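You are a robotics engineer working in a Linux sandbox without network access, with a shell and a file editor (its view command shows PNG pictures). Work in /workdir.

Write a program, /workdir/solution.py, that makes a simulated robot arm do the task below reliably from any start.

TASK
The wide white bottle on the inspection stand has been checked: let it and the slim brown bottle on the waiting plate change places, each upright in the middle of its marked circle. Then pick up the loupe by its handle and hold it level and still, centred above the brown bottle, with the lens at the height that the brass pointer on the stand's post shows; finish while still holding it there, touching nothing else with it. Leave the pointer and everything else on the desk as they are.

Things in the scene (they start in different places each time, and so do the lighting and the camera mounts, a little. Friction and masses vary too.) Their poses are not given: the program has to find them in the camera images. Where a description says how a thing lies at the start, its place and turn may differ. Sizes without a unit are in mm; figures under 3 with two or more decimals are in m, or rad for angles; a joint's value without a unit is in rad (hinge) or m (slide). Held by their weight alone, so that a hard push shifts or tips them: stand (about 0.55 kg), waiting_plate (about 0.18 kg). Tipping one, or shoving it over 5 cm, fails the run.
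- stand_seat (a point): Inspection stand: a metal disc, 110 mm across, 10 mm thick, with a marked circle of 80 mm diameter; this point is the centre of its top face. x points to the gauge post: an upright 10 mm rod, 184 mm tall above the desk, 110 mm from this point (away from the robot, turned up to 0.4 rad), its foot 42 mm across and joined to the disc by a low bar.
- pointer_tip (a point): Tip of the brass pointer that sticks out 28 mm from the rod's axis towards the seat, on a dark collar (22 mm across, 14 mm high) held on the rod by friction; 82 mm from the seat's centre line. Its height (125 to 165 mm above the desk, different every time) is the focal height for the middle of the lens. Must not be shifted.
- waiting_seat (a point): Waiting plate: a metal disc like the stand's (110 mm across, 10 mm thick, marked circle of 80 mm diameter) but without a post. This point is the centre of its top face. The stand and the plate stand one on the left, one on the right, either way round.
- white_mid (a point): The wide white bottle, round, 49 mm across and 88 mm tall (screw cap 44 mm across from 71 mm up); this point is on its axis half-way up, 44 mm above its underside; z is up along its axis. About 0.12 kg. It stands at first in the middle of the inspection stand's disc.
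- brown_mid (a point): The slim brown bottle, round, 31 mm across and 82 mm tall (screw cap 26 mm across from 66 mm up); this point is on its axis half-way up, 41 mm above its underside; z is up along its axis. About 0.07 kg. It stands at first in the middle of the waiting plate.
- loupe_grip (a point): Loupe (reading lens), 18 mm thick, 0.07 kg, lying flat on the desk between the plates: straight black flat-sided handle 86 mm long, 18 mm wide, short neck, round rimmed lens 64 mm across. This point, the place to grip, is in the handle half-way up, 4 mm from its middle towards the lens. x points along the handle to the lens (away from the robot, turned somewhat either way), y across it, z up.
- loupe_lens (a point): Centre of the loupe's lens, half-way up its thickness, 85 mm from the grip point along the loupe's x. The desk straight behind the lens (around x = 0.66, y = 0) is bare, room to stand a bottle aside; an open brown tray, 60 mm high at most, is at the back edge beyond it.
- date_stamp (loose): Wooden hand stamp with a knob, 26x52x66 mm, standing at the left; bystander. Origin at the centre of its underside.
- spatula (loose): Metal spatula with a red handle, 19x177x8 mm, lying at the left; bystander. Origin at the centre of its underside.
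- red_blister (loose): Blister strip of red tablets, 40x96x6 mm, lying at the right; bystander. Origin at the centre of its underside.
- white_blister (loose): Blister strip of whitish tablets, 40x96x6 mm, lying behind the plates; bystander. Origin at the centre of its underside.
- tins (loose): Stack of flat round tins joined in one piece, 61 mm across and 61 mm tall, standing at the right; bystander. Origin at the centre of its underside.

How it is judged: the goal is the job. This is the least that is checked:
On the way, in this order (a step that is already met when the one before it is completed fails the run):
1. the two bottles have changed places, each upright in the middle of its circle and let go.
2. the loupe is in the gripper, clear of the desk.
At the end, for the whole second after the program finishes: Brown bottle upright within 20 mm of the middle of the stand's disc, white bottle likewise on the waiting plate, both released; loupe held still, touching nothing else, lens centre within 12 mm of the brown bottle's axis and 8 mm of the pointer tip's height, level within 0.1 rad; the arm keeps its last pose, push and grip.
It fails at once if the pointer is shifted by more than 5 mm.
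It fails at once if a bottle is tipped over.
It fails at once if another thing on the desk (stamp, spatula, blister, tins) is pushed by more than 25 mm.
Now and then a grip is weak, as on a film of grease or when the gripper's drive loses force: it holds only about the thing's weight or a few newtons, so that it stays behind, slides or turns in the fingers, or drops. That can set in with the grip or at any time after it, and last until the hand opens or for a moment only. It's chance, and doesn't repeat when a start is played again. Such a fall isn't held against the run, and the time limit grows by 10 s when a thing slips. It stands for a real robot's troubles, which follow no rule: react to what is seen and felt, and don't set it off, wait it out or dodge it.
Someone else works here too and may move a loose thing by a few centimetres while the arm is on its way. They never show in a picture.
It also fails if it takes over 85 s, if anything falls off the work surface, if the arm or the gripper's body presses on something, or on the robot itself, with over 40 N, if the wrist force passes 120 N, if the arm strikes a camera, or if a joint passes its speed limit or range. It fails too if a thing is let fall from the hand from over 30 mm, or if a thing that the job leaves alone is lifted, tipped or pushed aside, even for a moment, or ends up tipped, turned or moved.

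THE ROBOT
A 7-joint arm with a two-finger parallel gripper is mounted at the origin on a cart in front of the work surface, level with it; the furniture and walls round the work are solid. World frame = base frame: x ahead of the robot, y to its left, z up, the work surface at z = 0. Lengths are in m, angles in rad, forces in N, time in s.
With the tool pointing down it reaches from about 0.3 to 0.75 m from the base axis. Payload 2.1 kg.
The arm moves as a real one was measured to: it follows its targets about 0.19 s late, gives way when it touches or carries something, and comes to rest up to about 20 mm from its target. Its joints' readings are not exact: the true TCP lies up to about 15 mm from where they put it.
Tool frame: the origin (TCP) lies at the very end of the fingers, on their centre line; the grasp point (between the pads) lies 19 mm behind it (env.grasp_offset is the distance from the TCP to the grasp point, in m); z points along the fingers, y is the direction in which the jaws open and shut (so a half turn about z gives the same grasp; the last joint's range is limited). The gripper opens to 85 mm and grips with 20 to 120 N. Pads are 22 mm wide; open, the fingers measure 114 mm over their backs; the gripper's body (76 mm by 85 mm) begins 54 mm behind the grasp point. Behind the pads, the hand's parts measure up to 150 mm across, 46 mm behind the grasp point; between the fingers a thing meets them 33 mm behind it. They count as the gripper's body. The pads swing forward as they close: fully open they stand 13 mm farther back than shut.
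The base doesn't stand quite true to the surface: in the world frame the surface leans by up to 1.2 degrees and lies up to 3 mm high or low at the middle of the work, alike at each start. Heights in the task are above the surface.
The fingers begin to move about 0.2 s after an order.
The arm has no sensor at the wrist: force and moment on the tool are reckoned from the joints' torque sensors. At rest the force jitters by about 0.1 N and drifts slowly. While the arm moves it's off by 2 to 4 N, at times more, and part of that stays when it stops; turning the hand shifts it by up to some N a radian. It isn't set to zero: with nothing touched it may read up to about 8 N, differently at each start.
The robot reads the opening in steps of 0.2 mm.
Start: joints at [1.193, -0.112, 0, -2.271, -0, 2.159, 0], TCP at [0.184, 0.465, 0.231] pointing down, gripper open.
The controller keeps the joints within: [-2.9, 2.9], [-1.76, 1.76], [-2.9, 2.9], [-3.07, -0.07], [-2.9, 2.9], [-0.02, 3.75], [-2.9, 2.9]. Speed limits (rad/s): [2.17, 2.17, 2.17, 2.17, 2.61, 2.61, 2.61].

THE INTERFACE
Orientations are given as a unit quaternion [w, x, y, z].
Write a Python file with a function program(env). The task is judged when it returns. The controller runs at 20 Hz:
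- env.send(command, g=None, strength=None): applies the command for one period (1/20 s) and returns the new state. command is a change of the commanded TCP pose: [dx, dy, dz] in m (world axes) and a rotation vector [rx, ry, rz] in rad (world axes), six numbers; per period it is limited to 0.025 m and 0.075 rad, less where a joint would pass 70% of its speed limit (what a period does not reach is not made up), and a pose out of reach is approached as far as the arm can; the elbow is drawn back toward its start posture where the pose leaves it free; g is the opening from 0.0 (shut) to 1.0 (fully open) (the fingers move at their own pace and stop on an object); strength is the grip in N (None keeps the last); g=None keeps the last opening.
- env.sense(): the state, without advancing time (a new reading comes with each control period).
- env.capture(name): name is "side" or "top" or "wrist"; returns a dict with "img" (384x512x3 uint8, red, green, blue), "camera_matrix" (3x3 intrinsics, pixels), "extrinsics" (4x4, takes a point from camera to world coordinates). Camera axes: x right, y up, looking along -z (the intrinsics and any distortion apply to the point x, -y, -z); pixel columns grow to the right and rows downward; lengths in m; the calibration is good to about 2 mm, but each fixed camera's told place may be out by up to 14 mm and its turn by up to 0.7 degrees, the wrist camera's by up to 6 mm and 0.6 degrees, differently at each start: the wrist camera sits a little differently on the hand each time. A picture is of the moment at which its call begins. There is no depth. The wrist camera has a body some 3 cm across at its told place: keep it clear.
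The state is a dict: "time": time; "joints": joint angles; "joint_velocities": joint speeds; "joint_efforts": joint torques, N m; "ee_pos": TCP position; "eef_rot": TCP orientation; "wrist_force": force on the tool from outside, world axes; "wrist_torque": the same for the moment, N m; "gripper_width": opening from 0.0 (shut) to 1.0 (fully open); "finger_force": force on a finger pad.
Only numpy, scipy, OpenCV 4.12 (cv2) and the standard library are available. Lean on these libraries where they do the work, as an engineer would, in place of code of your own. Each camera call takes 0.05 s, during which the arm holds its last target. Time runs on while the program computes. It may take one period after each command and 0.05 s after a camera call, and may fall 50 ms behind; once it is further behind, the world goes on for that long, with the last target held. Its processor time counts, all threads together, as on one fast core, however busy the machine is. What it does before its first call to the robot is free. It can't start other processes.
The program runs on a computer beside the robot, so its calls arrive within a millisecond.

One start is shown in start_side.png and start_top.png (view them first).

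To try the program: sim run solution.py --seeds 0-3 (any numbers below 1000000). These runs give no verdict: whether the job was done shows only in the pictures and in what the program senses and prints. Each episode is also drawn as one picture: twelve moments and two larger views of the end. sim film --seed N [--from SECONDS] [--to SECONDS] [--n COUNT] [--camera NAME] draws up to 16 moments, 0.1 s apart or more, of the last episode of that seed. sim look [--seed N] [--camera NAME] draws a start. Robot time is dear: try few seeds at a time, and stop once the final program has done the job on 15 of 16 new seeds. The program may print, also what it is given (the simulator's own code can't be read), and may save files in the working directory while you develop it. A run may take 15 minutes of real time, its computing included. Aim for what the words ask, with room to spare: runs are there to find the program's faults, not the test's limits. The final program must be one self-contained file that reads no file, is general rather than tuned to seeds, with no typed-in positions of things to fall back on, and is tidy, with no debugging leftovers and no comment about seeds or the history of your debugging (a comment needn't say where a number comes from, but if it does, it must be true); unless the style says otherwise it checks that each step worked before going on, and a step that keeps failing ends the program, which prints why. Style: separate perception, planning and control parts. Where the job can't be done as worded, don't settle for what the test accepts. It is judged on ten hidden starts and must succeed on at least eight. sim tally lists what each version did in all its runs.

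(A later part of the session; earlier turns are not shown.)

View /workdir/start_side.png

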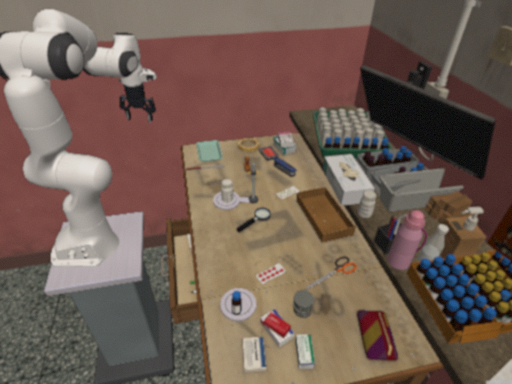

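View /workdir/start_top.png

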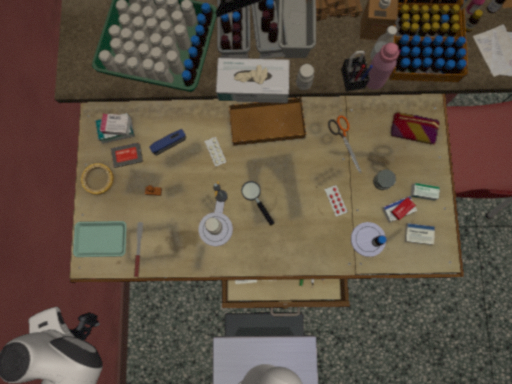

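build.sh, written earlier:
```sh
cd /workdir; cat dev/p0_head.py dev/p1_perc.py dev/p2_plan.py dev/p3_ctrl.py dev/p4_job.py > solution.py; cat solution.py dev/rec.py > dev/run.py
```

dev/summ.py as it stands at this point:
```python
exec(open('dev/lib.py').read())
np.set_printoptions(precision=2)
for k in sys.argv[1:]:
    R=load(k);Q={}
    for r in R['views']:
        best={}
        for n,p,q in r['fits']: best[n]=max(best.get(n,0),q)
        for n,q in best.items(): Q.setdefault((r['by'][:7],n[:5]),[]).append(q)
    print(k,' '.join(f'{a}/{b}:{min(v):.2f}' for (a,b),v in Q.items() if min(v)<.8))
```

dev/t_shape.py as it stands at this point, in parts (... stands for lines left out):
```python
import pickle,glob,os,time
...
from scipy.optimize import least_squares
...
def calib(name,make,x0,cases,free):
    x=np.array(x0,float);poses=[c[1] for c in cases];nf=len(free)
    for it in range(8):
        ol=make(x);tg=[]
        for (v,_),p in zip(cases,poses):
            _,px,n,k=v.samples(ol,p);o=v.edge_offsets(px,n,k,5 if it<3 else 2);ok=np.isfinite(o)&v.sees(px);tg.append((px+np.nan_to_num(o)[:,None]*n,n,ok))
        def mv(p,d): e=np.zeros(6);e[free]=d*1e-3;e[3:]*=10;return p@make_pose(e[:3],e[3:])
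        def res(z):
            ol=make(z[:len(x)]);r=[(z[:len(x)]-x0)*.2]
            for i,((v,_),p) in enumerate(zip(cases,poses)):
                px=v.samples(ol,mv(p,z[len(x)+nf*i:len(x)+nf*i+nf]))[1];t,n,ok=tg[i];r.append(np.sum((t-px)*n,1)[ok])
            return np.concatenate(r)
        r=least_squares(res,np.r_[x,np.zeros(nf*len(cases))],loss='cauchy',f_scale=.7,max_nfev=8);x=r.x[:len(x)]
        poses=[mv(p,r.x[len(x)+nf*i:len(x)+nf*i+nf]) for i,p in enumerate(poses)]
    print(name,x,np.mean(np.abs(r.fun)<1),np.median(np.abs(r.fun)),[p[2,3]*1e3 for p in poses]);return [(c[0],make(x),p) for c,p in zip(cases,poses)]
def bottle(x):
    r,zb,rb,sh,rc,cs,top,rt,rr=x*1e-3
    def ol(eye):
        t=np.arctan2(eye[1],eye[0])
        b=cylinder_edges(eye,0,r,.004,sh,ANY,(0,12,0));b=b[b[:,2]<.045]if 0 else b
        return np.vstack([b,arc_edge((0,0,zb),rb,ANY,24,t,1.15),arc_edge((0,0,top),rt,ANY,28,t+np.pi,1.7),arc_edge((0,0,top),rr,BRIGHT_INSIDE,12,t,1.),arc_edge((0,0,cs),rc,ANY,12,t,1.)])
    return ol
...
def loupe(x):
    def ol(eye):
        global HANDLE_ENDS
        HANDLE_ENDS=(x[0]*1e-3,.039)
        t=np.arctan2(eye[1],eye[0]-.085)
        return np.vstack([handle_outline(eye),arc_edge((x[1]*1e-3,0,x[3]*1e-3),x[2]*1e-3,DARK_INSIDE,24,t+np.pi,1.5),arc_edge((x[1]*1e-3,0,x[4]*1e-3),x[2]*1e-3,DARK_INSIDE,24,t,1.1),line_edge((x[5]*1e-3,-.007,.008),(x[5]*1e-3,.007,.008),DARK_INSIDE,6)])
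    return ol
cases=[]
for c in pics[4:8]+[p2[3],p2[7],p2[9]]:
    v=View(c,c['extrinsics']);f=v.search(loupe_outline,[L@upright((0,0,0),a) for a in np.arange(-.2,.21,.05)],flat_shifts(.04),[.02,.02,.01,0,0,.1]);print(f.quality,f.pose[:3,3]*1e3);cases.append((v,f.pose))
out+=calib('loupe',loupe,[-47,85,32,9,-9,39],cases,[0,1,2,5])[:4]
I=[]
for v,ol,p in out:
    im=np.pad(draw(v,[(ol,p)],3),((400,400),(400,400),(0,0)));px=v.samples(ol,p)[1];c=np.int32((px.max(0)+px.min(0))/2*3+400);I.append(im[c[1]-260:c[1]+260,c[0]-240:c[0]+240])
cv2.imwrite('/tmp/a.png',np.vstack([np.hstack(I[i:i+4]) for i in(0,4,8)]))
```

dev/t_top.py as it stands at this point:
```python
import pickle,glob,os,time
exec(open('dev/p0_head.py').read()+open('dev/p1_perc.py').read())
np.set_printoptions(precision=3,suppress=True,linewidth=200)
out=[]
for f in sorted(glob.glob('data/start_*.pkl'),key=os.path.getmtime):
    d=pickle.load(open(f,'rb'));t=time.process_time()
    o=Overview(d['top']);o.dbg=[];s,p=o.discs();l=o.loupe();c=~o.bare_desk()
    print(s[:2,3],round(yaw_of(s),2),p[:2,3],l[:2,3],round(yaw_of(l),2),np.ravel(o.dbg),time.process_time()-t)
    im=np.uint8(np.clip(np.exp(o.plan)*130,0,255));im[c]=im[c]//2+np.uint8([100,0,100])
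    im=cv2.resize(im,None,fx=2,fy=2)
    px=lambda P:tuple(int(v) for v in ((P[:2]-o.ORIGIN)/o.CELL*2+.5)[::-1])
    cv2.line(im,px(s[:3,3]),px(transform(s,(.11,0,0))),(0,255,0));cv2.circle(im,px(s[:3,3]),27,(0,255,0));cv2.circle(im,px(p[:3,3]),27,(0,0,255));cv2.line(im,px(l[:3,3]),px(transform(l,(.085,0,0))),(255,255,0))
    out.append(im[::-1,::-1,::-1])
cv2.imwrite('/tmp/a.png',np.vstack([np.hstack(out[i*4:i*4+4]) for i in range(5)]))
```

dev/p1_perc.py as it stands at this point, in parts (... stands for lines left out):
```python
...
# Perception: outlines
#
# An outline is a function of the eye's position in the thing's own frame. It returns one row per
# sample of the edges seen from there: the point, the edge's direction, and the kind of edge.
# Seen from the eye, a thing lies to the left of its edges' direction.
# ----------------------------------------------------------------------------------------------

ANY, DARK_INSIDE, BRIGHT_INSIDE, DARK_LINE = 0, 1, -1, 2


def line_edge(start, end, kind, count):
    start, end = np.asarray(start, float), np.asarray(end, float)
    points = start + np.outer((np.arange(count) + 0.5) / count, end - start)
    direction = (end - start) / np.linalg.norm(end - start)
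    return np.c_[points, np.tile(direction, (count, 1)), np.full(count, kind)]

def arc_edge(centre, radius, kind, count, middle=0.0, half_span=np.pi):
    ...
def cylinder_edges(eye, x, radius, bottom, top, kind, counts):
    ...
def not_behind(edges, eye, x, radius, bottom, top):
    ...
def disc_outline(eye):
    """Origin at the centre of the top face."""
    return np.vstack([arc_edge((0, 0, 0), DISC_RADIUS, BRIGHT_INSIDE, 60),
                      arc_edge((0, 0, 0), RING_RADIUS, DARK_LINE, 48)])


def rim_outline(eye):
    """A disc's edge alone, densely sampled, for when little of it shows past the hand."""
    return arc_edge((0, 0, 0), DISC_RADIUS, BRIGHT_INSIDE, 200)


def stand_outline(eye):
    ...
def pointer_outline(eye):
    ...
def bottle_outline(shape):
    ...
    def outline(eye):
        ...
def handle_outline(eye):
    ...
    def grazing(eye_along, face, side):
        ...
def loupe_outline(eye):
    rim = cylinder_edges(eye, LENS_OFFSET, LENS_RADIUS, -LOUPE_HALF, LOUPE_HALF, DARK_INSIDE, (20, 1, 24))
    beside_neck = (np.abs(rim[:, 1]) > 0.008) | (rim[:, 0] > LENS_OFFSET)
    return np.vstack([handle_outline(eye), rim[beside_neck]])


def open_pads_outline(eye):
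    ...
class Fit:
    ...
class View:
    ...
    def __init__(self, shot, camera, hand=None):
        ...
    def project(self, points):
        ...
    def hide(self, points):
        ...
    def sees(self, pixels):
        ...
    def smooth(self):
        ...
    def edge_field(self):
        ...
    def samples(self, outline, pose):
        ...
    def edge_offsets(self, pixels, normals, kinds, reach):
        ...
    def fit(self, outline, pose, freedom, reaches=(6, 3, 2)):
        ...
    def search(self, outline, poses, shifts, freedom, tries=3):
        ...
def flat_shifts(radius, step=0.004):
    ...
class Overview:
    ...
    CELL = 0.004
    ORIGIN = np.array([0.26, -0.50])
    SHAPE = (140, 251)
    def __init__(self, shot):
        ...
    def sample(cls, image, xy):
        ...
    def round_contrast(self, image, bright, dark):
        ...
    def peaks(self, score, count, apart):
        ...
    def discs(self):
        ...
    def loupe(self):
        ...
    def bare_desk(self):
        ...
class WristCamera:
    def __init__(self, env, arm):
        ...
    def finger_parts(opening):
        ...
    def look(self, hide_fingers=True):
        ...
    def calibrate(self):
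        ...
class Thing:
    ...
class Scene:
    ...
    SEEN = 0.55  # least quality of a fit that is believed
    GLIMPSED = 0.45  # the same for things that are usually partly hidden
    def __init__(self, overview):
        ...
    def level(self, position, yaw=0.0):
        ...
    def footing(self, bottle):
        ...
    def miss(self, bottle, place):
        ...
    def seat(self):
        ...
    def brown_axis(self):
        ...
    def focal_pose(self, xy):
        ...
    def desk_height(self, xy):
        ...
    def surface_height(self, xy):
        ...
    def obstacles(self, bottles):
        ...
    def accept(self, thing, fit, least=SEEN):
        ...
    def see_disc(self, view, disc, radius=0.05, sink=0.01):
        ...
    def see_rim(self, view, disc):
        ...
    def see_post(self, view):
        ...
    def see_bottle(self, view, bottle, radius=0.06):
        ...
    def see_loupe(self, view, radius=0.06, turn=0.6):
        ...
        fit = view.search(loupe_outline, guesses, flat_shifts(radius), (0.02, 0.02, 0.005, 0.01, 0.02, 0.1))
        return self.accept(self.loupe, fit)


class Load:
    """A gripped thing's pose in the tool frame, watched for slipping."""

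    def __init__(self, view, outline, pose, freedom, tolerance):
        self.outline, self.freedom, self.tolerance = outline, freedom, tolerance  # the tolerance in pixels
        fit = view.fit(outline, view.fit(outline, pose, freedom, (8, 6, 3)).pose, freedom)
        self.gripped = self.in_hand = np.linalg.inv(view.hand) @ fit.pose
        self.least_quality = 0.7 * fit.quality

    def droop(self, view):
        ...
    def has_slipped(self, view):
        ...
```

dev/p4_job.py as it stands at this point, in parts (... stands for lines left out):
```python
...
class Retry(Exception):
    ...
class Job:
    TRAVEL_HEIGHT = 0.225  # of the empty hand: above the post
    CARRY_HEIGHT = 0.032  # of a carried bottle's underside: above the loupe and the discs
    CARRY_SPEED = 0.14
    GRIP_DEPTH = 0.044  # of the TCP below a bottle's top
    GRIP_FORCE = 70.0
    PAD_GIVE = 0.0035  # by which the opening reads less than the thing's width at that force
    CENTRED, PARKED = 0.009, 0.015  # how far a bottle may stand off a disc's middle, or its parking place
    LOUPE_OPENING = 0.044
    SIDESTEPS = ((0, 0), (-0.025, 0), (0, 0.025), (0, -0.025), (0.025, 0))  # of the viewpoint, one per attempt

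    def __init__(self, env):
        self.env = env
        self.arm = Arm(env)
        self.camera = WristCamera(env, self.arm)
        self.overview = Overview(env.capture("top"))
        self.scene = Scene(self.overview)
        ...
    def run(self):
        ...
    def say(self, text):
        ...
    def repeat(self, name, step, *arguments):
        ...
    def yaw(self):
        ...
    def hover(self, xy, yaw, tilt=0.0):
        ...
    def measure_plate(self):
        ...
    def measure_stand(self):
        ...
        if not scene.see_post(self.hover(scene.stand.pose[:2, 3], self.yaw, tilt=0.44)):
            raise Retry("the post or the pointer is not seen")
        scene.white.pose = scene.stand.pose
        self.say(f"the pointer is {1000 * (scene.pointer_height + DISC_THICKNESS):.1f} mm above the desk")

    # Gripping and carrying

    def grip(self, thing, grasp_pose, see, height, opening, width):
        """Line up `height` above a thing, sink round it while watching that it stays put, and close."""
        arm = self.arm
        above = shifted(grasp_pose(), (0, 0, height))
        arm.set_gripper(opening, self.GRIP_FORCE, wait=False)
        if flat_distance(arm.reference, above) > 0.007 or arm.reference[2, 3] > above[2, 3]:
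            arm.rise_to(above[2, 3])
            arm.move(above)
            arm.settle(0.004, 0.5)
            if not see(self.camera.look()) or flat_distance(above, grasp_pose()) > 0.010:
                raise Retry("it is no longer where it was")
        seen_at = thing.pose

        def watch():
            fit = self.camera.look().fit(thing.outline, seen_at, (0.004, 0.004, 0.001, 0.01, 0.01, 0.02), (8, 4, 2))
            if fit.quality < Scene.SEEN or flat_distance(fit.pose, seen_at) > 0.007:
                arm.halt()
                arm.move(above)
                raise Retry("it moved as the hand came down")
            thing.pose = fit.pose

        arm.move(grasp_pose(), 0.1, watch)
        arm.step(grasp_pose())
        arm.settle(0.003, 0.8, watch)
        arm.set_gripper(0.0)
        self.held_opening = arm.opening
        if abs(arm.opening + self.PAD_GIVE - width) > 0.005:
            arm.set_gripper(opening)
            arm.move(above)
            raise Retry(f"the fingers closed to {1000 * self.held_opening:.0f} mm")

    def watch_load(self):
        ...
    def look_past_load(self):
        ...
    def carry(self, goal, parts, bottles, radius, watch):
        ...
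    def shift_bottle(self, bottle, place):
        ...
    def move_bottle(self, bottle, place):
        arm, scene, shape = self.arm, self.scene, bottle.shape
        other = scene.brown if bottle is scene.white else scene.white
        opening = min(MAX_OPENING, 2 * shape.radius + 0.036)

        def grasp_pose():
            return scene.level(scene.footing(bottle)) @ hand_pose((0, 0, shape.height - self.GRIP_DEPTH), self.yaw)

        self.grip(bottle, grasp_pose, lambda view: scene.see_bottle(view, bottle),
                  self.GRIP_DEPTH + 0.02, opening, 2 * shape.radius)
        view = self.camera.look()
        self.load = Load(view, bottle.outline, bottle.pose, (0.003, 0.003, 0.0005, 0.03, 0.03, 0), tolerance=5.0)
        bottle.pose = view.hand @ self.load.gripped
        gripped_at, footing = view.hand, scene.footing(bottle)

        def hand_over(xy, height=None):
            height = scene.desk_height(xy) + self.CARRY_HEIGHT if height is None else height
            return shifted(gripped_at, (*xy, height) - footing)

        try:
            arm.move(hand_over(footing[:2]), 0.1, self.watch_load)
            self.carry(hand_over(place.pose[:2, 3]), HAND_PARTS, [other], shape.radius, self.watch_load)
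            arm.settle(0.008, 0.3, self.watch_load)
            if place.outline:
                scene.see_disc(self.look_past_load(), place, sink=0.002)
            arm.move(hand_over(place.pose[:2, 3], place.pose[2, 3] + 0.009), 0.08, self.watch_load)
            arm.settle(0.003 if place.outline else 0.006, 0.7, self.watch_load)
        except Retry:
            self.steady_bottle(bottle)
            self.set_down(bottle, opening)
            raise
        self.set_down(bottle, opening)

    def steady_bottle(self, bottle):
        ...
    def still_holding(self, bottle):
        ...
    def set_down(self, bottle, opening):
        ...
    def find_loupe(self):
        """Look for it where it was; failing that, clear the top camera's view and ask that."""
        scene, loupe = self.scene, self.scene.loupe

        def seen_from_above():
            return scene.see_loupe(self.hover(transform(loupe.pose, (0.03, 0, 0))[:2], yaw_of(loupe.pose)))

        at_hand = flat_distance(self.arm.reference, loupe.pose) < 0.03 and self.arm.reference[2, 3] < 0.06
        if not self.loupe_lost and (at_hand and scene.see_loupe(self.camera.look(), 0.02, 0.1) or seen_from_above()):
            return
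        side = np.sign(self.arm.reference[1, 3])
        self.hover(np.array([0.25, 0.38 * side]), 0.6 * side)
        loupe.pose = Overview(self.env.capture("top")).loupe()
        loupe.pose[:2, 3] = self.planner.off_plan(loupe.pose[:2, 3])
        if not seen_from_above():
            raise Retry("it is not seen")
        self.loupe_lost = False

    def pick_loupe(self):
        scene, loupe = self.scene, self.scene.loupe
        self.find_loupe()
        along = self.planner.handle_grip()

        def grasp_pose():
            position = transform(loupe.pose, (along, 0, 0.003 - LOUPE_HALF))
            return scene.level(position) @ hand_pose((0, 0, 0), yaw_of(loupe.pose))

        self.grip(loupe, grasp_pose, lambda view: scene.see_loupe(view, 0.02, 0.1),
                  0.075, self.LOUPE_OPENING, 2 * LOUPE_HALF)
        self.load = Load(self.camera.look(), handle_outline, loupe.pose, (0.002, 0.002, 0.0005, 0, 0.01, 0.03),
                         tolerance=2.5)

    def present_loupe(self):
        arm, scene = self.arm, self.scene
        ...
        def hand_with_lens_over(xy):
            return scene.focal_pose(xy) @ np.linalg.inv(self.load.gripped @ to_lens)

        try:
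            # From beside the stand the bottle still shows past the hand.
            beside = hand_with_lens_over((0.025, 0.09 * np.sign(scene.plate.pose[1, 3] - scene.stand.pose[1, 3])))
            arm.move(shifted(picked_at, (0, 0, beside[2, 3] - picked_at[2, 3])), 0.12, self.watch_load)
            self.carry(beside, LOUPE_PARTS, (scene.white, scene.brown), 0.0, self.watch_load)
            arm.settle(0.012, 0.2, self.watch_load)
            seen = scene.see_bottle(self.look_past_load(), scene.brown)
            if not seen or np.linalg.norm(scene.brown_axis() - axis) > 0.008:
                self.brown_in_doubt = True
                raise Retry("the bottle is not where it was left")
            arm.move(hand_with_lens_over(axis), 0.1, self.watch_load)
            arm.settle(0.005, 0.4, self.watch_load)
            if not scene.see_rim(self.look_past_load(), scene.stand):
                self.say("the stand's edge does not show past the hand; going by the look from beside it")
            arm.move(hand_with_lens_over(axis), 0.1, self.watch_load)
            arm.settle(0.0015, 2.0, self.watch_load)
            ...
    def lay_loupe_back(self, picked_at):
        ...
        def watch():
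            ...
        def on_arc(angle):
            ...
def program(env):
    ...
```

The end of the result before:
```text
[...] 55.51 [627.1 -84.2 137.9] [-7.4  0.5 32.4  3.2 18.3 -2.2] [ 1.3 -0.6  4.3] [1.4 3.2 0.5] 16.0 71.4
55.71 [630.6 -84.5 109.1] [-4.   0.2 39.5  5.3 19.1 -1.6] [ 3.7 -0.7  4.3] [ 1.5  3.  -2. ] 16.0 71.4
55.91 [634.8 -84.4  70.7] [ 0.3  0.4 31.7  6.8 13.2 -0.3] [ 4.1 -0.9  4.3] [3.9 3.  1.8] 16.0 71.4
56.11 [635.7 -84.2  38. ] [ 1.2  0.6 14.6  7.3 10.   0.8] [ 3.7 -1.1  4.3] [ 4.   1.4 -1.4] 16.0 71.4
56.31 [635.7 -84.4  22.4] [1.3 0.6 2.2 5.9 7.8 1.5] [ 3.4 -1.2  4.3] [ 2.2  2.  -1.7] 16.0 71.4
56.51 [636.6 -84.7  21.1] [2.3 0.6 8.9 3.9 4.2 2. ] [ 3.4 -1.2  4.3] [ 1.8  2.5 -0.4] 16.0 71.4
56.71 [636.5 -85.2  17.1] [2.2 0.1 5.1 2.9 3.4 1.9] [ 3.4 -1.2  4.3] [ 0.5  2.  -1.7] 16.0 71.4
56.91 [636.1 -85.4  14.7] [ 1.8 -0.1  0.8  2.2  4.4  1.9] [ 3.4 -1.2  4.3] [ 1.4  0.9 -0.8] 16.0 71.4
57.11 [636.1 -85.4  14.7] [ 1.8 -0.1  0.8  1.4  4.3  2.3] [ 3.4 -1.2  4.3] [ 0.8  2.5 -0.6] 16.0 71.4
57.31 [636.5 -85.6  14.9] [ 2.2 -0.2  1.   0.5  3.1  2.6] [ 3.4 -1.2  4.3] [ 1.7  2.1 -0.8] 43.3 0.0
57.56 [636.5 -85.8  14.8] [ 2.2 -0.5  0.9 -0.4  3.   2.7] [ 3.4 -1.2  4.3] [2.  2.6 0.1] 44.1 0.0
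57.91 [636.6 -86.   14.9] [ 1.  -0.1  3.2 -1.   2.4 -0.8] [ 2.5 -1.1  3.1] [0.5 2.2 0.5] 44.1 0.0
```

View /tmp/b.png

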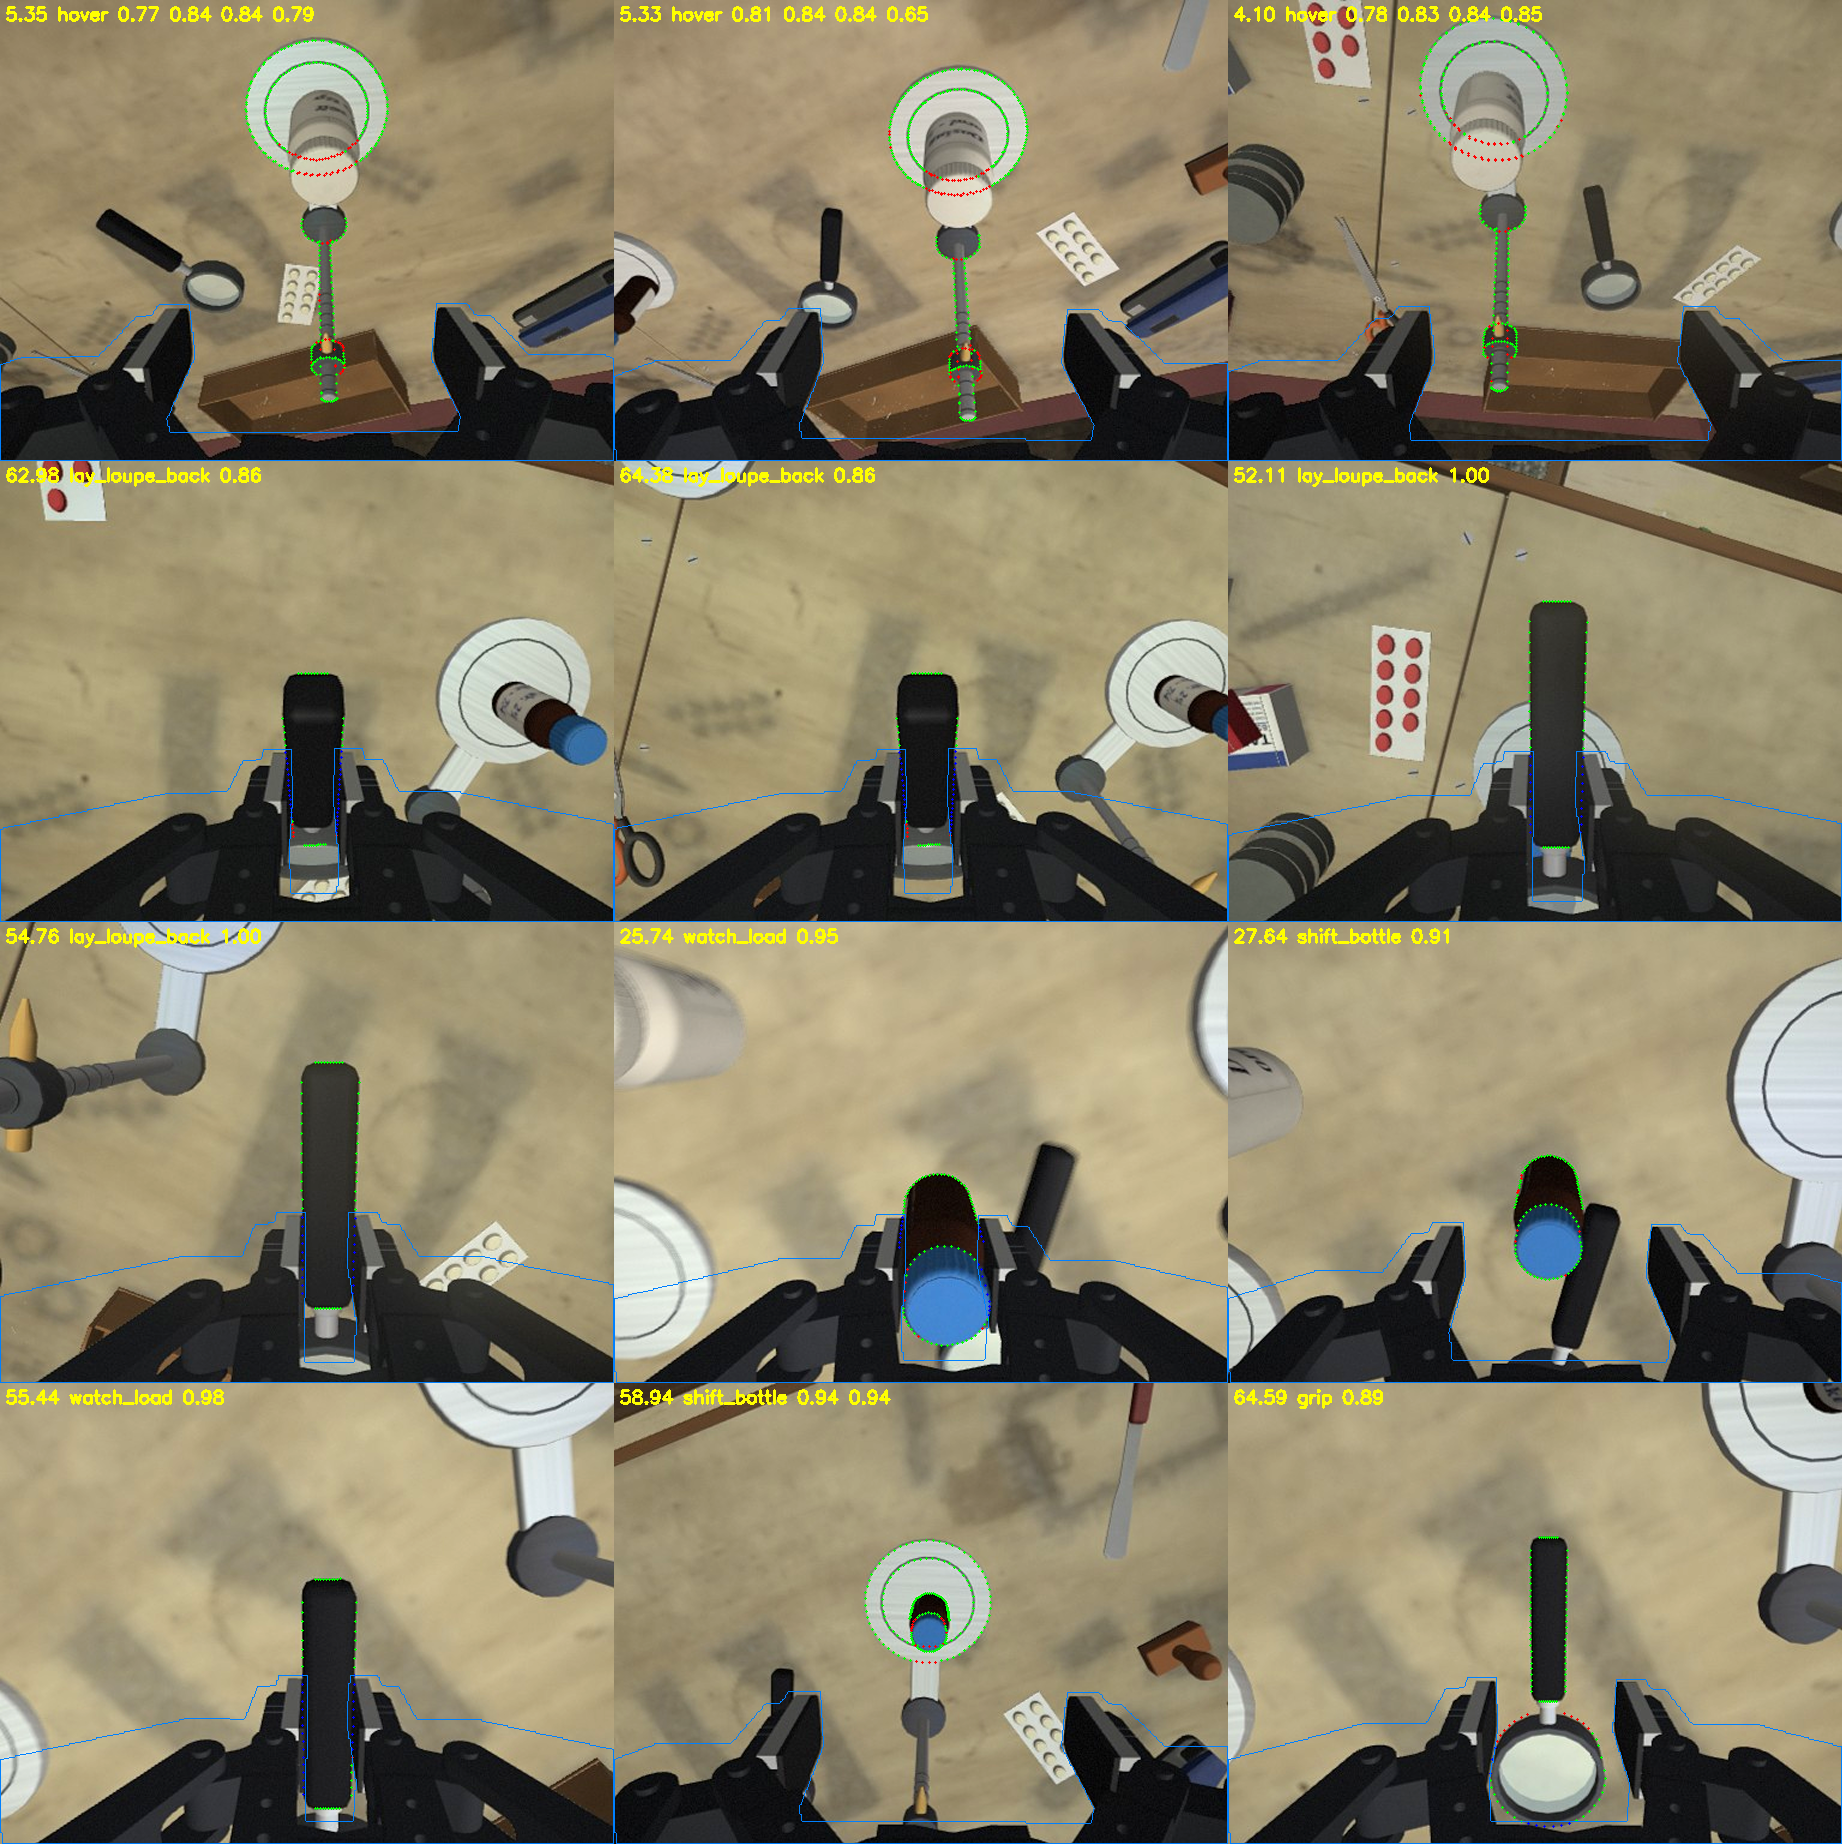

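```bash
cd /workdir; cat > dev/t_l.py <<'E'
exec(open('dev/lib.py').read())
from scipy.optimize import least_squares
np.set_printoptions(precision=2)
R=load('08759');listing(R,57,59.6);steps(R,14.3,15,1)
src=open('dev/t_shape.py').read();exec(src[src.index('def calib'):src.index('def bottle')])
def loupe(x):
    def ol_(eye):
        global HANDLE_ENDS
        HANDLE_ENDS=(x[0]*1e-3,x[1]*1e-3)
        t=np.arctan2(eye[1],eye[0]-.085)
        return np.vstack([handle_outline(eye),arc_edge((.085,0,x[3]*1e-3),x[2]*1e-3,DARK_INSIDE,24,t+np.pi,1.5),arc_edge((.085,0,x[4]*1e-3),x[5]*1e-3,DARK_INSIDE,24,t,1.2)])
    return ol_
cases=[]
for k in '53734 30914 04495 24879 83948'.split():
    R=load(k);V=[r for r in R['views'] if any(f[0]=='loupe_outline' for f in r['fits'])]
    for r in (V[0],V[1],V[7]): cases.append((view(r),r['fits'][0][1]))
print([round(p[2,3]*1e3,1) for v,p in cases])
out=calib('loupe',loupe,[-47,39,32,9,-9,32],cases,[0,1,2,5])
I=[]
for v,o,p in out[:6]:
    im=np.pad(draw(v,[(o,p)],4),((600,600),(600,600),(0,0)));c=np.int32(v.project(transform(p,(.06,0,0)))*4+600);I.append(im[c[1]-330:c[1]+330,c[0]-280:c[0]+280])
sheet(I,3)
E
python3 dev/t_l.py
```

View /tmp/a.png

```text
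57.51 find_loupe [636.52 -85.71  14.85] loupe_ [621.7  -94.33  17.09] 0.99
57.66 watch [636.51 -85.79  14.85] loupe_ [621.67 -94.34  17.18] 1.00
57.76 watch [636.51 -85.83  14.85] loupe_ [621.64 -94.35  17.15] 1.00
57.86 watch [636.55 -85.89  14.87] loupe_ [621.64 -94.36  17.17] 1.00
57.96 watch [636.66 -86.01  14.91] loupe_ [621.66 -94.34  17.01] 1.00
58.11 watch [636.89 -86.27  15.  ] loupe_ [621.69 -94.33  16.97] 1.00
58.21 watch [637.08 -86.42  15.07] loupe_ [621.7  -94.31  16.99] 0.99
58.31 watch [637.21 -86.52  15.08] loupe_ [621.56 -94.4   17.23] 0.99
58.41 watch [637.28 -86.56  14.9 ] loupe_ [621.58 -94.39  17.15] 0.99
58.51 watch [637.3  -86.55  14.42] loupe_ [621.58 -94.39  17.21] 0.99
58.61 watch [637.23 -86.52  13.72] loupe_ [621.65 -94.3   17.03] 0.99
59.16 pick_loupe [636.67 -86.51  11.97] handle [622.38 -94.92  17.04] 1.00 handle [622.39 -94.91  17.05] 1.00
59.26 watch_load [636.69 -86.52  11.98] handle [622.43 -94.92  17.08] 1.00
59.36 watch_load [636.69 -86.52  11.98] handle [622.43 -94.92  17.08] 1.00
59.46 watch_load [636.69 -86.52  11.98] handle [622.43 -94.92  17.08] 1.00
59.56 watch_load [636.79 -86.52  12.18] handle [622.52 -94.93  17.28] 1.00
14.31 [427.92 106.38  61.88] [-2.74 -0.69  4.93 -0.48 -1.85 -1.65] [6.14 2.66 0.29] [ 3.77  1.62 -1.37] 45.4 71.6
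14.36 [428.44 106.58  61.34] [-2.23 -0.49  5.9  -0.06 -1.93 -1.77] [6.36 2.71 0.29] [ 3.66  1.76 -1.63] 45.4 71.6
14.41 [429.07 106.77  60.54] [-1.6  -0.29  6.6   0.48 -2.42 -1.59] [6.52 2.74 0.29] [ 3.62  2.6  -1.28] 45.4 71.6
14.46 [429.56 106.92  59.39] [-1.11 -0.15  6.94  0.89 -2.61 -1.23] [6.63 2.75 0.29] [ 0.54  1.93 -1.58] 45.4 71.6
14.51 [429.96 107.03  57.96] [-0.7  -0.03  7.01  1.19 -2.57 -0.63] [6.7  2.75 0.29] [ 1.08  3.77 -2.07] 45.4 71.6
14.56 [430.24 107.06  56.32] [-0.42 -0.01  6.87  1.36 -2.22  0.04] [6.75 2.76 0.29] [ 1.7   1.49 -2.37] 45.4 71.6
14.61 [430.44 107.08  54.59] [-0.22  0.02  6.65  1.48 -1.72  0.8 ] [6.77 2.75 0.29] [ 2.23  2.33 -1.44] 45.4 71.6
14.66 [430.56 107.07  52.81] [-0.11  0.    6.37  1.5  -1.06  1.55] [6.78 2.75 0.29] [ 2.96  1.75 -0.42] 45.4 71.6
14.71 [430.69 107.03  51.06] [ 0.02 -0.03  6.12  1.48 -0.53  1.79] [6.78 2.76 0.29] [-3.37 -1.83 17.6 ] 45.4 74.5
14.76 [432.2  107.14  51.23] [ 1.54  0.08  1.17  1.75 -3.51  2.14] [6.78 2.76 0.29] [ 2.55  2.09 -1.3 ] 45.4 71.7
14.81 [432.91 107.19  51.22] [ 2.24  0.12  1.16  1.61 -4.33  2.  ] [6.78 2.76 0.29] [0.41 1.15 0.25] 45.4 71.9
14.86 [433.27 107.31  51.29] [ 2.6   0.24  1.22  1.59 -4.74  2.11] [6.78 2.76 0.29] [ 1.59  1.69 -0.8 ] 45.4 71.7
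14.91 [433.35 107.37  51.29] [ 2.68  0.3   1.23  1.48 -4.87  2.27] [6.78 2.76 0.29] [ 1.69  1.64 -0.26] 45.4 71.7
14.96 [433.3  107.36  51.27] [ 2.64  0.29  1.21  1.28 -4.82  2.44] [6.78 2.76 0.29] [1.37 1.34 0.25] 45.4 71.8
[np.float64(16.7), np.float64(15.9), np.float64(15.9), np.float64(15.8), np.float64(15.1), np.float64(15.0), np.float64(15.8), np.float64(15.9), np.float64(14.8), np.float64(14.3), np.float64(14.7), np.float64(15.0), np.float64(16.1), np.float64(15.6), np.float64(15.5)]
loupe [-47.57  39.13  31.61  10.21  -7.13  31.74] 1.0 0.09091274958362267 [np.float64(15.376587366302253), np.float64(14.548557217949117), np.float64(14.442309536768809), np.float64(14.851211289008194), np.float64(13.98295374421659), np.float64(13.795886672315259), np.float64(14.731236982512312), np.float64(14.60138744547642), np.float64(13.427195606437396), np.float64(13.190204027153849), np.float64(13.436797815175236), np.float64(13.71024297563564), np.float64(14.907522512700153), np.float64(14.515934968686222), np.float64(14.340654331430661)]
```

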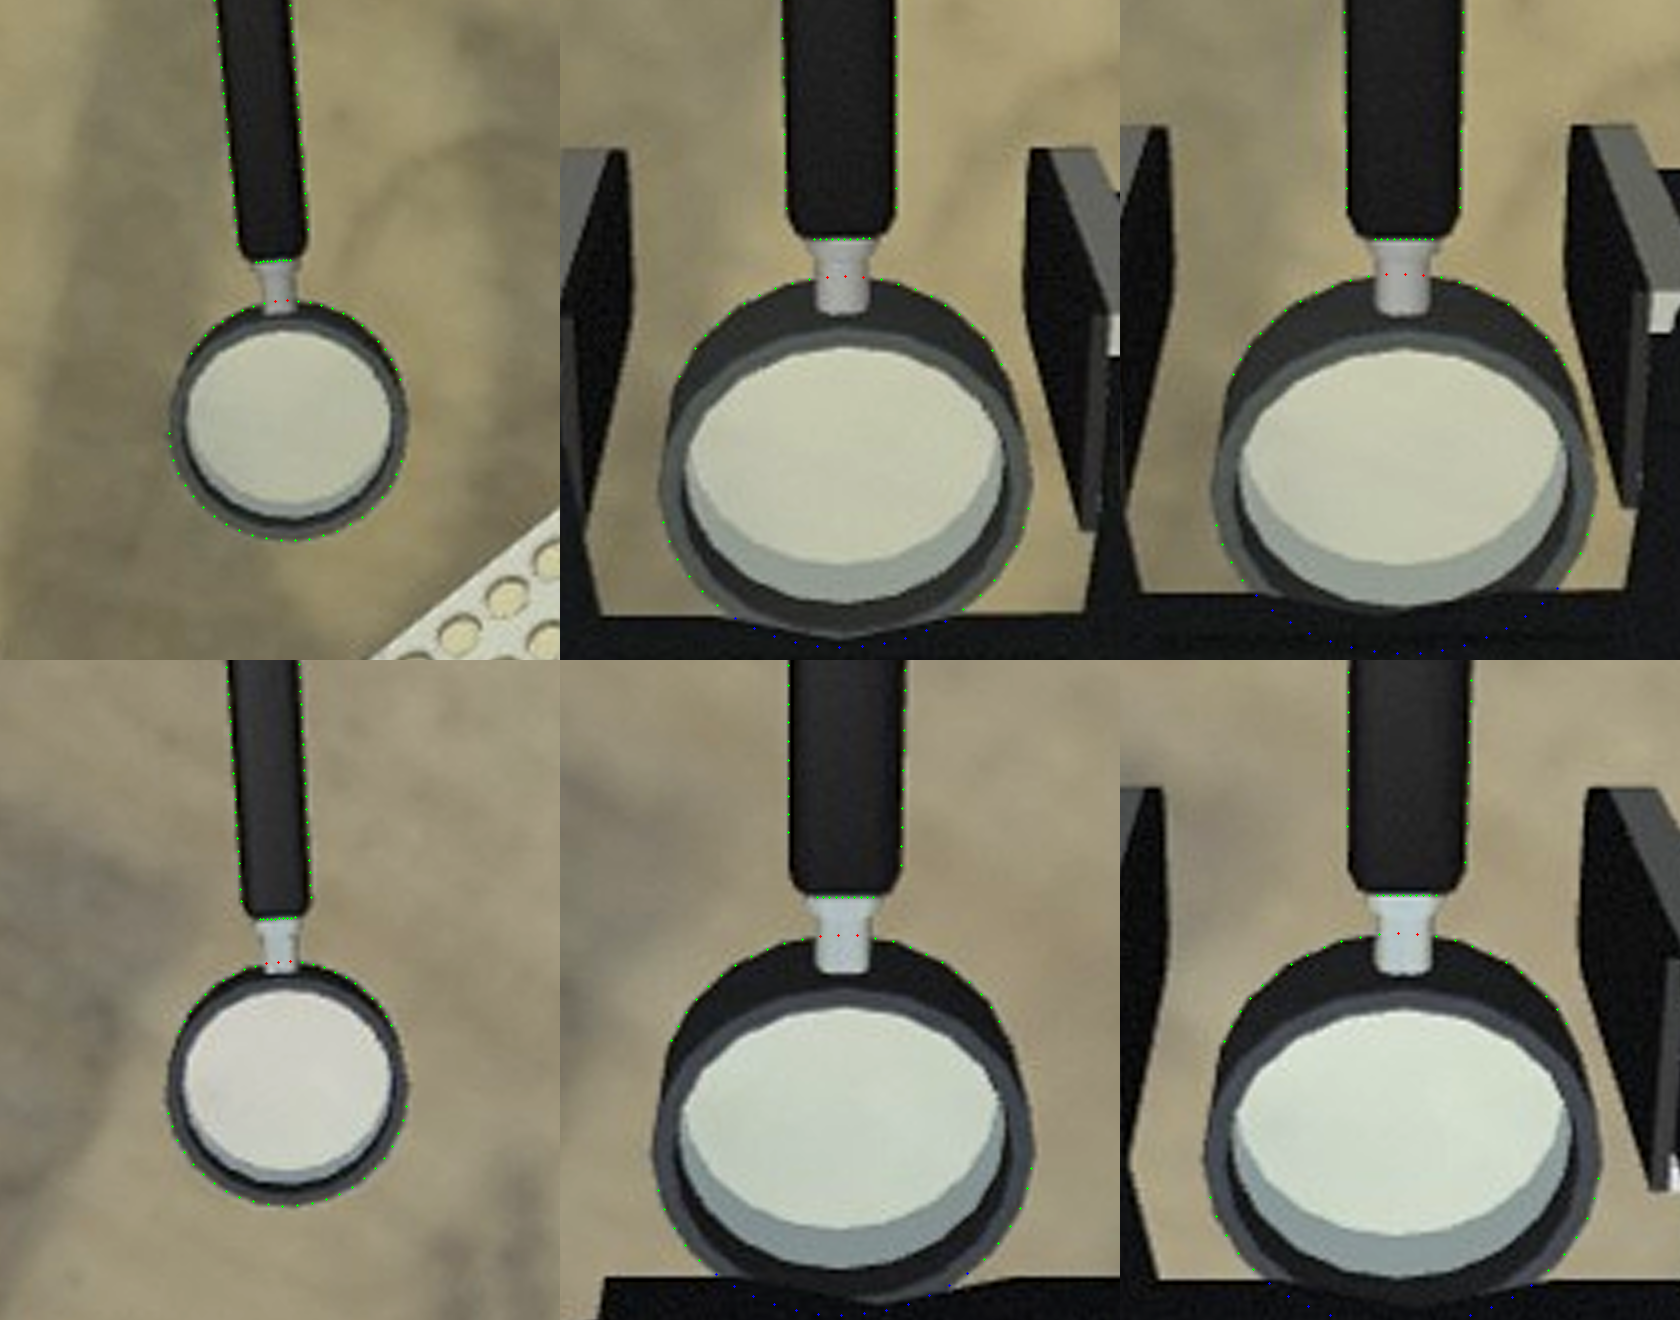

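```bash
cd /workdir; python3 dev/valid.py 08759 08759; python3 - <<'E'
exec(open('dev/lib.py').read())
np.set_printoptions(precision=1)
R=load('08759');S=R['scene'];print(S['load'][:3,3]*1e3,(S['load']@make_pose((.085,0,0)))[:3,3]*1e3)
for r in R['views']:
  for n,p,q in r['fits']:
    if n in('loupe_outline','handle_outline') and r['by'] not in('watch','watch_load') or (n[:3] in('rim','dis') and r['t']>45): print(round(r['t'],1),r['by'],n,p[:3,3]*1e3,'pitch',round(-np.arcsin(p[2,0]),3),(np.linalg.inv(r['hand'])@p@make_pose((.085*(n[0] in'lh'),0,0)))[:3,3]*1e3,q)
steps(R,63.5,68,2)
print(R['extra']['end']['ee_pos']*1e3,R['extra']['end']['time'])
E
```

View /tmp/a.png

```text
08759 side lens-want [  3.5   0.  -10. ] q0.98 (collar [-1.5  0.  -1.8]) top lens-want [2.4 1.4 0. ] q0.74 (collar [-0.6 -0.4  0. ]) 
08759 side lens-want [  3.5   0.  -10. ] q0.98 (collar [-1.5  0.  -1.8]) top lens-want [2.4 1.4 0. ] q0.74 (collar [-0.6 -0.4  0. ]) 
[-16.5  -0.1  -5.2] [68.4 -0.3 -8.3]
42.8 hover loupe_outline [623.8 -98.1  18.8] pitch -0.006 [ 67.1  24.4 208.5] 1.0
44.3 grip loupe_outline [621.1 -95.5  17.3] pitch -0.016 [64.8 -6.6 65.6] 0.9252336448598131
46.9 pick_loupe handle_outline [621.8 -94.4  17.8] pitch -0.029 [68.1 -0.2 -7.6] 1.0
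46.9 pick_loupe handle_outline [621.7 -94.4  17.9] pitch -0.03 [68.1 -0.2 -7.8] 1.0
50.6 look_past_load disc_outline [ 522.5 -221.6   16. ] pitch -0.014 [ 59.   87.9 133.4] 0.9264705882352942
52.1 lay_loupe_back handle_outline [ 434.4 -243.1  153.6] pitch -0.026 [68.1 -0.1 -8.1] 1.0
54.8 lay_loupe_back handle_outline [608.2 -87.8 153. ] pitch -0.031 [68.  -0.2 -8.2] 1.0
57.5 find_loupe loupe_outline [621.7 -94.3  17.1] pitch -0.041 [67.8 -0.3 -5.5] 0.9876543209876543
59.2 pick_loupe handle_outline [622.4 -94.9  17. ] pitch -0.044 [68.4 -0.3 -8.4] 1.0
59.2 pick_loupe handle_outline [622.4 -94.9  17.1] pitch -0.043 [68.4 -0.3 -8.3] 1.0
62.7 look_past_load disc_outline [ 522.7 -221.8   16.2] pitch -0.014 [ 51.8  99.1 131.9] 0.8481012658227848
64.6 look_past_load rim_outline [ 518.3 -223.    14.3] pitch -0.014 [ 62.5  -3.4 134. ] 1.0
63.66 [ 446.  -203.4  155.2] [-12.1  26.9   4.2 -10.9 -14.5 -16.7] [-3.7  1.9  3.3] [ 1.9  1.7 -0. ] 15.8 72.6
63.86 [ 448.2 -224.3  154.3] [-10.6  14.8   3.  -15.7 -13.5  -8.4] [-1.6  1.9  1.8] [ 2.6  2.5 -3.2] 15.8 72.6
64.06 [ 451.  -234.8  151.4] [ -7.8   4.5   0.1 -18.1  -8.9  -1.2] [1.8 1.9 1.5] [ 2.1  2.7 -3.3] 15.8 72.6
64.26 [ 455.7 -237.1  149.6] [ -3.1   2.2  -1.7 -16.4  -8.8   1.7] [3.6 0.8 2.1] [ 1.9  2.4 -1.6] 15.8 72.6
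64.46 [ 459.6 -238.2  149.3] [  0.8   1.1  -2.1 -12.4  -9.8   2.5] [3.6 0.3 2.9] [ 1.5  0.8 -1. ] 15.8 72.6
64.71 [ 461.1 -239.3  150. ] [ 4.4  0.6 -0.4 -6.9 -5.7  1.9] [3.1 0.1 3.3] [ 3.9  2.3 -1.5] 15.8 72.6
64.91 [ 459.4 -240.7  149.8] [ 4.9 -0.2  0.4 -3.5 -2.1  1.2] [3.1 0.  3.1] [ 0.4  2.7 -2.2] 15.8 72.6
65.11 [ 457.6 -242.4  149.5] [ 3.1 -1.9  0.  -1.3 -0.  -0.1] [2.5 0.7 3. ] [1.3 2.  0.4] 15.8 72.6
65.31 [ 457.5 -242.   149.2] [ 3.  -1.5 -0.2 -0.1  0.7  0.1] [1.3 1.4 3.1] [ 2.7  2.6 -1.3] 15.8 72.6
65.51 [ 457.6 -241.5  149.1] [ 3.1 -1.  -0.3  0.5  1.3  0.9] [0.1 1.8 3.2] [ 2.3  1.8 -1.3] 15.8 72.6
65.71 [ 457.4 -241.5  149.1] [ 2.9 -1.  -0.4  0.8  1.6  0.7] [-1.1  2.2  3.4] [ 2.1  0.4 -1.8] 15.8 72.6
65.91 [ 457.2 -241.7  149. ] [ 2.7 -1.2 -0.4  1.1  1.7  0.1] [-2.2  2.6  3.5] [ 2.   0.8 -0.9] 15.8 72.6
66.11 [ 457.2 -241.8  149. ] [ 2.7 -1.3 -0.4  1.3  1.6 -0.2] [-3.3  3.1  3.7] [ 1.5  0.3 -1.1] 15.8 72.6
66.31 [ 457.2 -241.7  149. ] [ 2.7 -1.3 -0.4  1.5  1.6 -0.2] [-4.4  3.7  3.8] [ 2.   0.5 -0.8] 15.8 72.6
66.51 [ 456.7 -241.5  148.5] [ 2.2 -1.  -0.9  2.2  2.5 -0.3] [-5.3  4.1  4.1] [ 2.  -0.2 -1. ] 15.8 72.6
66.71 [ 456.  -241.   147.8] [ 1.5 -0.5 -1.6  3.1  3.9 -0.2] [-6.   4.3  4.7] [ 2.6  2.5 -0.8] 15.8 72.6
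66.91 [ 455.5 -240.8  147.4] [ 1.  -0.3 -2.1  3.8  4.8 -0.2] [-6.4  4.5  5.5] [ 1.7  2.2 -1.4] 15.8 72.6
[ 455.2 -240.6  147.6] 67.3083
```

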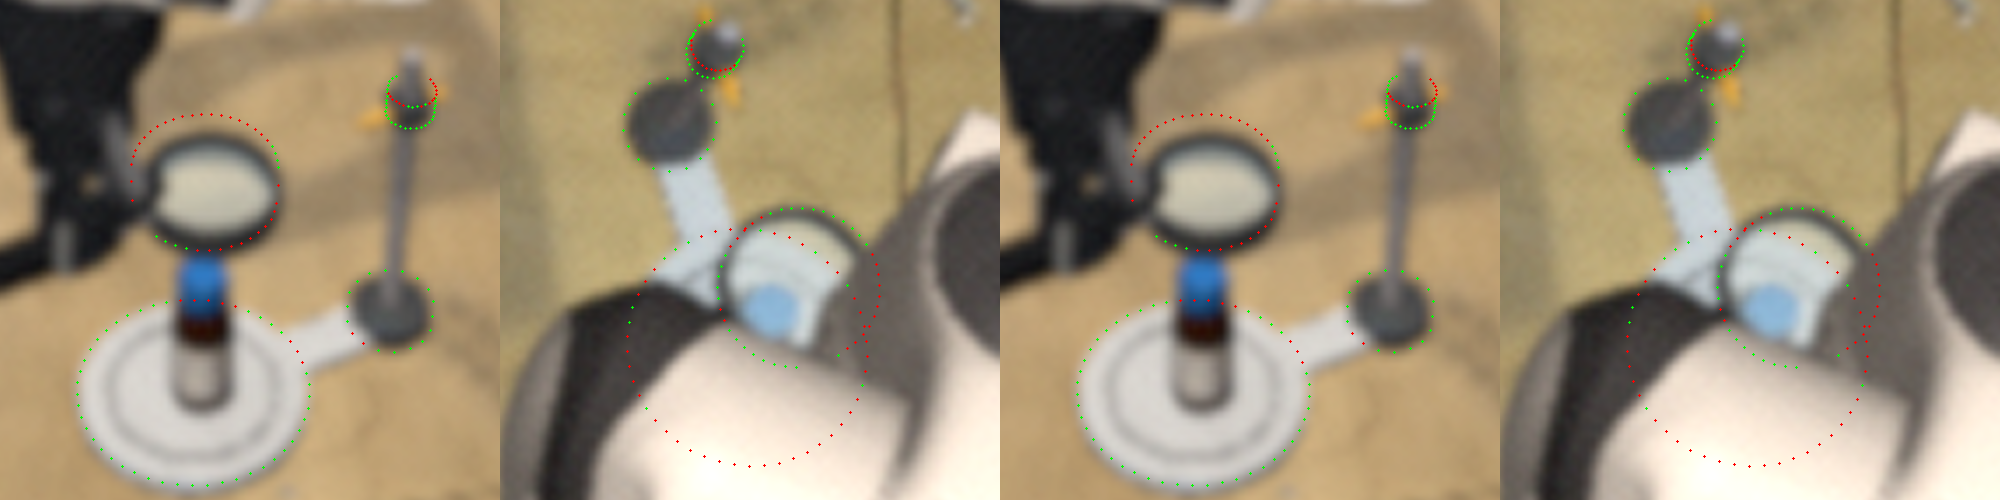

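```bash
cd /workdir; python3 - <<'E'
exec(open('dev/ed.py').read())
s=open('dev/p1_perc.py').read()
s=sub(s,"ANY, DARK_INSIDE, BRIGHT_INSIDE, DARK_LINE = 0, 1, -1, 2\n","ANY, DARK_INSIDE, BRIGHT_INSIDE, DARK_LINE = 0, 1, -1, 2\nFACETED = 0.995  # round metal parts have flat facets, which makes them look this much smaller\n")
s=s.replace("arc_edge((0, 0, 0), DISC_RADIUS,","arc_edge((0, 0, 0), FACETED * DISC_RADIUS,").replace("arc_edge((0, 0, 0), RING_RADIUS,","arc_edge((0, 0, 0), FACETED * RING_RADIUS,")
s=sub(s,"cylinder_edges(eye, LENS_OFFSET, LENS_RADIUS, -LOUPE_HALF, LOUPE_HALF, DARK_INSIDE, (20, 1, 24))","cylinder_edges(eye, LENS_OFFSET, FACETED * LENS_RADIUS, 0.001 - LOUPE_HALF, LOUPE_HALF,\n                         DARK_INSIDE, (20, 1, 24))")
s=between(s,"    def __init__(self, view, outline, pose, freedom","        self.gripped = ",'''    def __init__(self, view, thing, outline, nudge, slip, tolerance):
        """`nudge` and `slip` are its freedoms as the fingers close and afterwards; `tolerance` is in pixels."""
        self.outline, self.freedom, self.tolerance = outline, slip, tolerance
        fit = view.fit(outline, thing.pose, nudge, (8, 6, 3, 2))
''')
open('dev/p1_perc.py','w').write(s)
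s=open('dev/p4_job.py').read()
s=sub(s,"self.load = Load(view, bottle.outline, bottle.pose, (0.003, 0.003, 0.0005, 0.03, 0.03, 0), tolerance=5.0)","self.load = Load(view, bottle, bottle.outline, nudge=(0.003, 0.003, 0.0005, 0.03, 0.03, 0),\n                         slip=(0.003, 0.003, 0.002, 0.03, 0.03, 0), tolerance=5.0)")
s=sub(s,'''Load(self.camera.look(), handle_outline, loupe.pose, (0.002, 0.002, 0.0005, 0, 0.01, 0.03),
                         tolerance=2.5)''','''Load(self.camera.look(), loupe, handle_outline, nudge=(0.003, 0.003, 0, 0, 0, 0.03),
                         slip=(0.002, 0.002, 0.0005, 0, 0.01, 0.03), tolerance=2.5)''')
s=sub(s,"def grip(self, thing, grasp_pose, see, height, opening, width):","def grip(self, thing, grasp_pose, see, freedom, height, opening, width):")
s=sub(s,"seen_at, (0.004, 0.004, 0.001, 0.01, 0.01, 0.02), (8, 4, 2))","seen_at, freedom, (8, 4, 2))")
s=sub(s,'''scene.see_bottle(view, bottle),
                  self.GRIP''','''scene.see_bottle(view, bottle), (0.004, 0.004, 0.001, 0.01, 0.01, 0),
                  self.GRIP''')
s=sub(s,'''scene.see_loupe(view, 0.02, 0.1),
                  0.075,''','''scene.see_loupe(view, 0.02, 0.1), (0.004, 0.004, 0, 0, 0, 0.02),
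                  self.LOUPE_VIEW,''')
s=sub(s,"    LOUPE_OPENING = 0.044\n","    LOUPE_OPENING = 0.044\n    LOUPE_VIEW = 0.085  # the height above the loupe from which all of it shows\n")
s=between(s,"        at_hand = flat_distance(self.arm.reference, loupe","        side = np.sign",'''        def seen_at_hand():
            if flat_distance(arm.reference, loupe.pose) > 0.03 or arm.reference[2, 3] > self.LOUPE_VIEW + 0.03:
                return False
            arm.rise_to(loupe.pose[2, 3] + self.LOUPE_VIEW - 0.01)
            arm.settle(0.008, 0.3)
            return scene.see_loupe(self.camera.look(), 0.02, 0.1)

        if not self.loupe_lost and (seen_at_hand() or seen_from_above()):
            return
''')
s=sub(s,'''        scene, loupe = self.scene, self.scene.loupe

        def seen_from''','''        arm, scene, loupe = self.arm, self.scene, self.scene.loupe

        def seen_from''')
s=sub(s,"np.sign(self.arm.reference[1, 3])","np.sign(arm.reference[1, 3])")
s=sub(s,"arm.settle(0.0015, 2.0,","arm.settle(0.0018, 3.0,")
open('dev/p4_job.py','w').write(s)
E
sh dev/build.sh; python3 - <<'E'
exec(open('dev/lib.py').read())
# replay: bias of the slip tracker against the resting pose, with the new model
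for k in '53734 30914 04495 24879 83948 68661 51819 02742'.split():
    R=load(k);V=R['views'];i=max(j for j,r in enumerate(V) if r['by']=='pick_loupe');g=max(j for j,r in enumerate(V[:i]) if r['by']=='grip')
    f=view(V[g]).fit(loupe_outline,V[g]['fits'][0][1],(.02,.02,.005,.01,.02,.1));p=f.pose.copy();p[:2,3]=V[i-1]['fits'][0][1][:2,3]
    v=view(V[i]);L=Load(v,Thing('',None,p),handle_outline,(.003,.003,0,0,0,.03),(.002,.002,.0005,0,.01,.03),2.5)
    D=[]
    for r in V[i+1::8]:
        for tol in np.arange(.2,3,.2):
            L.tolerance=tol
            if not L.has_slipped(view(r)): break
        D.append(tol)
    print(k,round(f.quality,2),round(p[2,3]*1e3,1),'pitch',round(-np.arcsin(p[2,0]),3),'lean',round(R['scene']['stand'][0,2],3),'lens z',round(transform(p,(.085,0,0))[2]*1e3,1),round(L.least_quality/.7,2),np.array(D))
E
```

```text
53734 1.0 16.3 pitch -0.024 lean -0.022 lens z 18.3 1.0 [0.4 0.4 0.4 0.4 0.4 0.4 0.4 0.4 0.4]
30914 1.0 15.0 pitch -0.03 lean -0.03 lens z 17.5 1.0 [0.4 0.4 0.4 0.4 0.4 0.4 0.2 0.2 0.2 0.4 0.4]
04495 1.0 16.0 pitch -0.038 lean -0.044 lens z 19.2 1.0 [0.2 0.2 0.4 0.2 0.4 0.4 0.4 0.4]
24879 1.0 15.0 pitch -0.033 lean -0.034 lens z 17.8 1.0 [0.2 0.2 0.2 0.2 0.2 0.2 0.6 0.2 0.2]
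83948 1.0 15.8 pitch -0.03 lean -0.037 lens z 18.4 0.98 [0.4 0.6 0.6 0.6 0.6 0.6 0.8 0.8]
68661 1.0 14.4 pitch -0.023 lean -0.017 lens z 16.4 1.0 [0.4 0.4 0.4 0.4 0.4 0.4 0.4 0.4]
51819 1.0 15.9 pitch -0.038 lean -0.038 lens z 19.1 0.98 [0.2 0.2 0.2 0.2 0.2 0.4 0.2 0.4]
02742 1.0 17.7 pitch -0.038 lean -0.026 lens z 20.9 0.98 [0.8 0.8 0.8 0.8 0.8 0.6 0.8 0.8 0.8]
```

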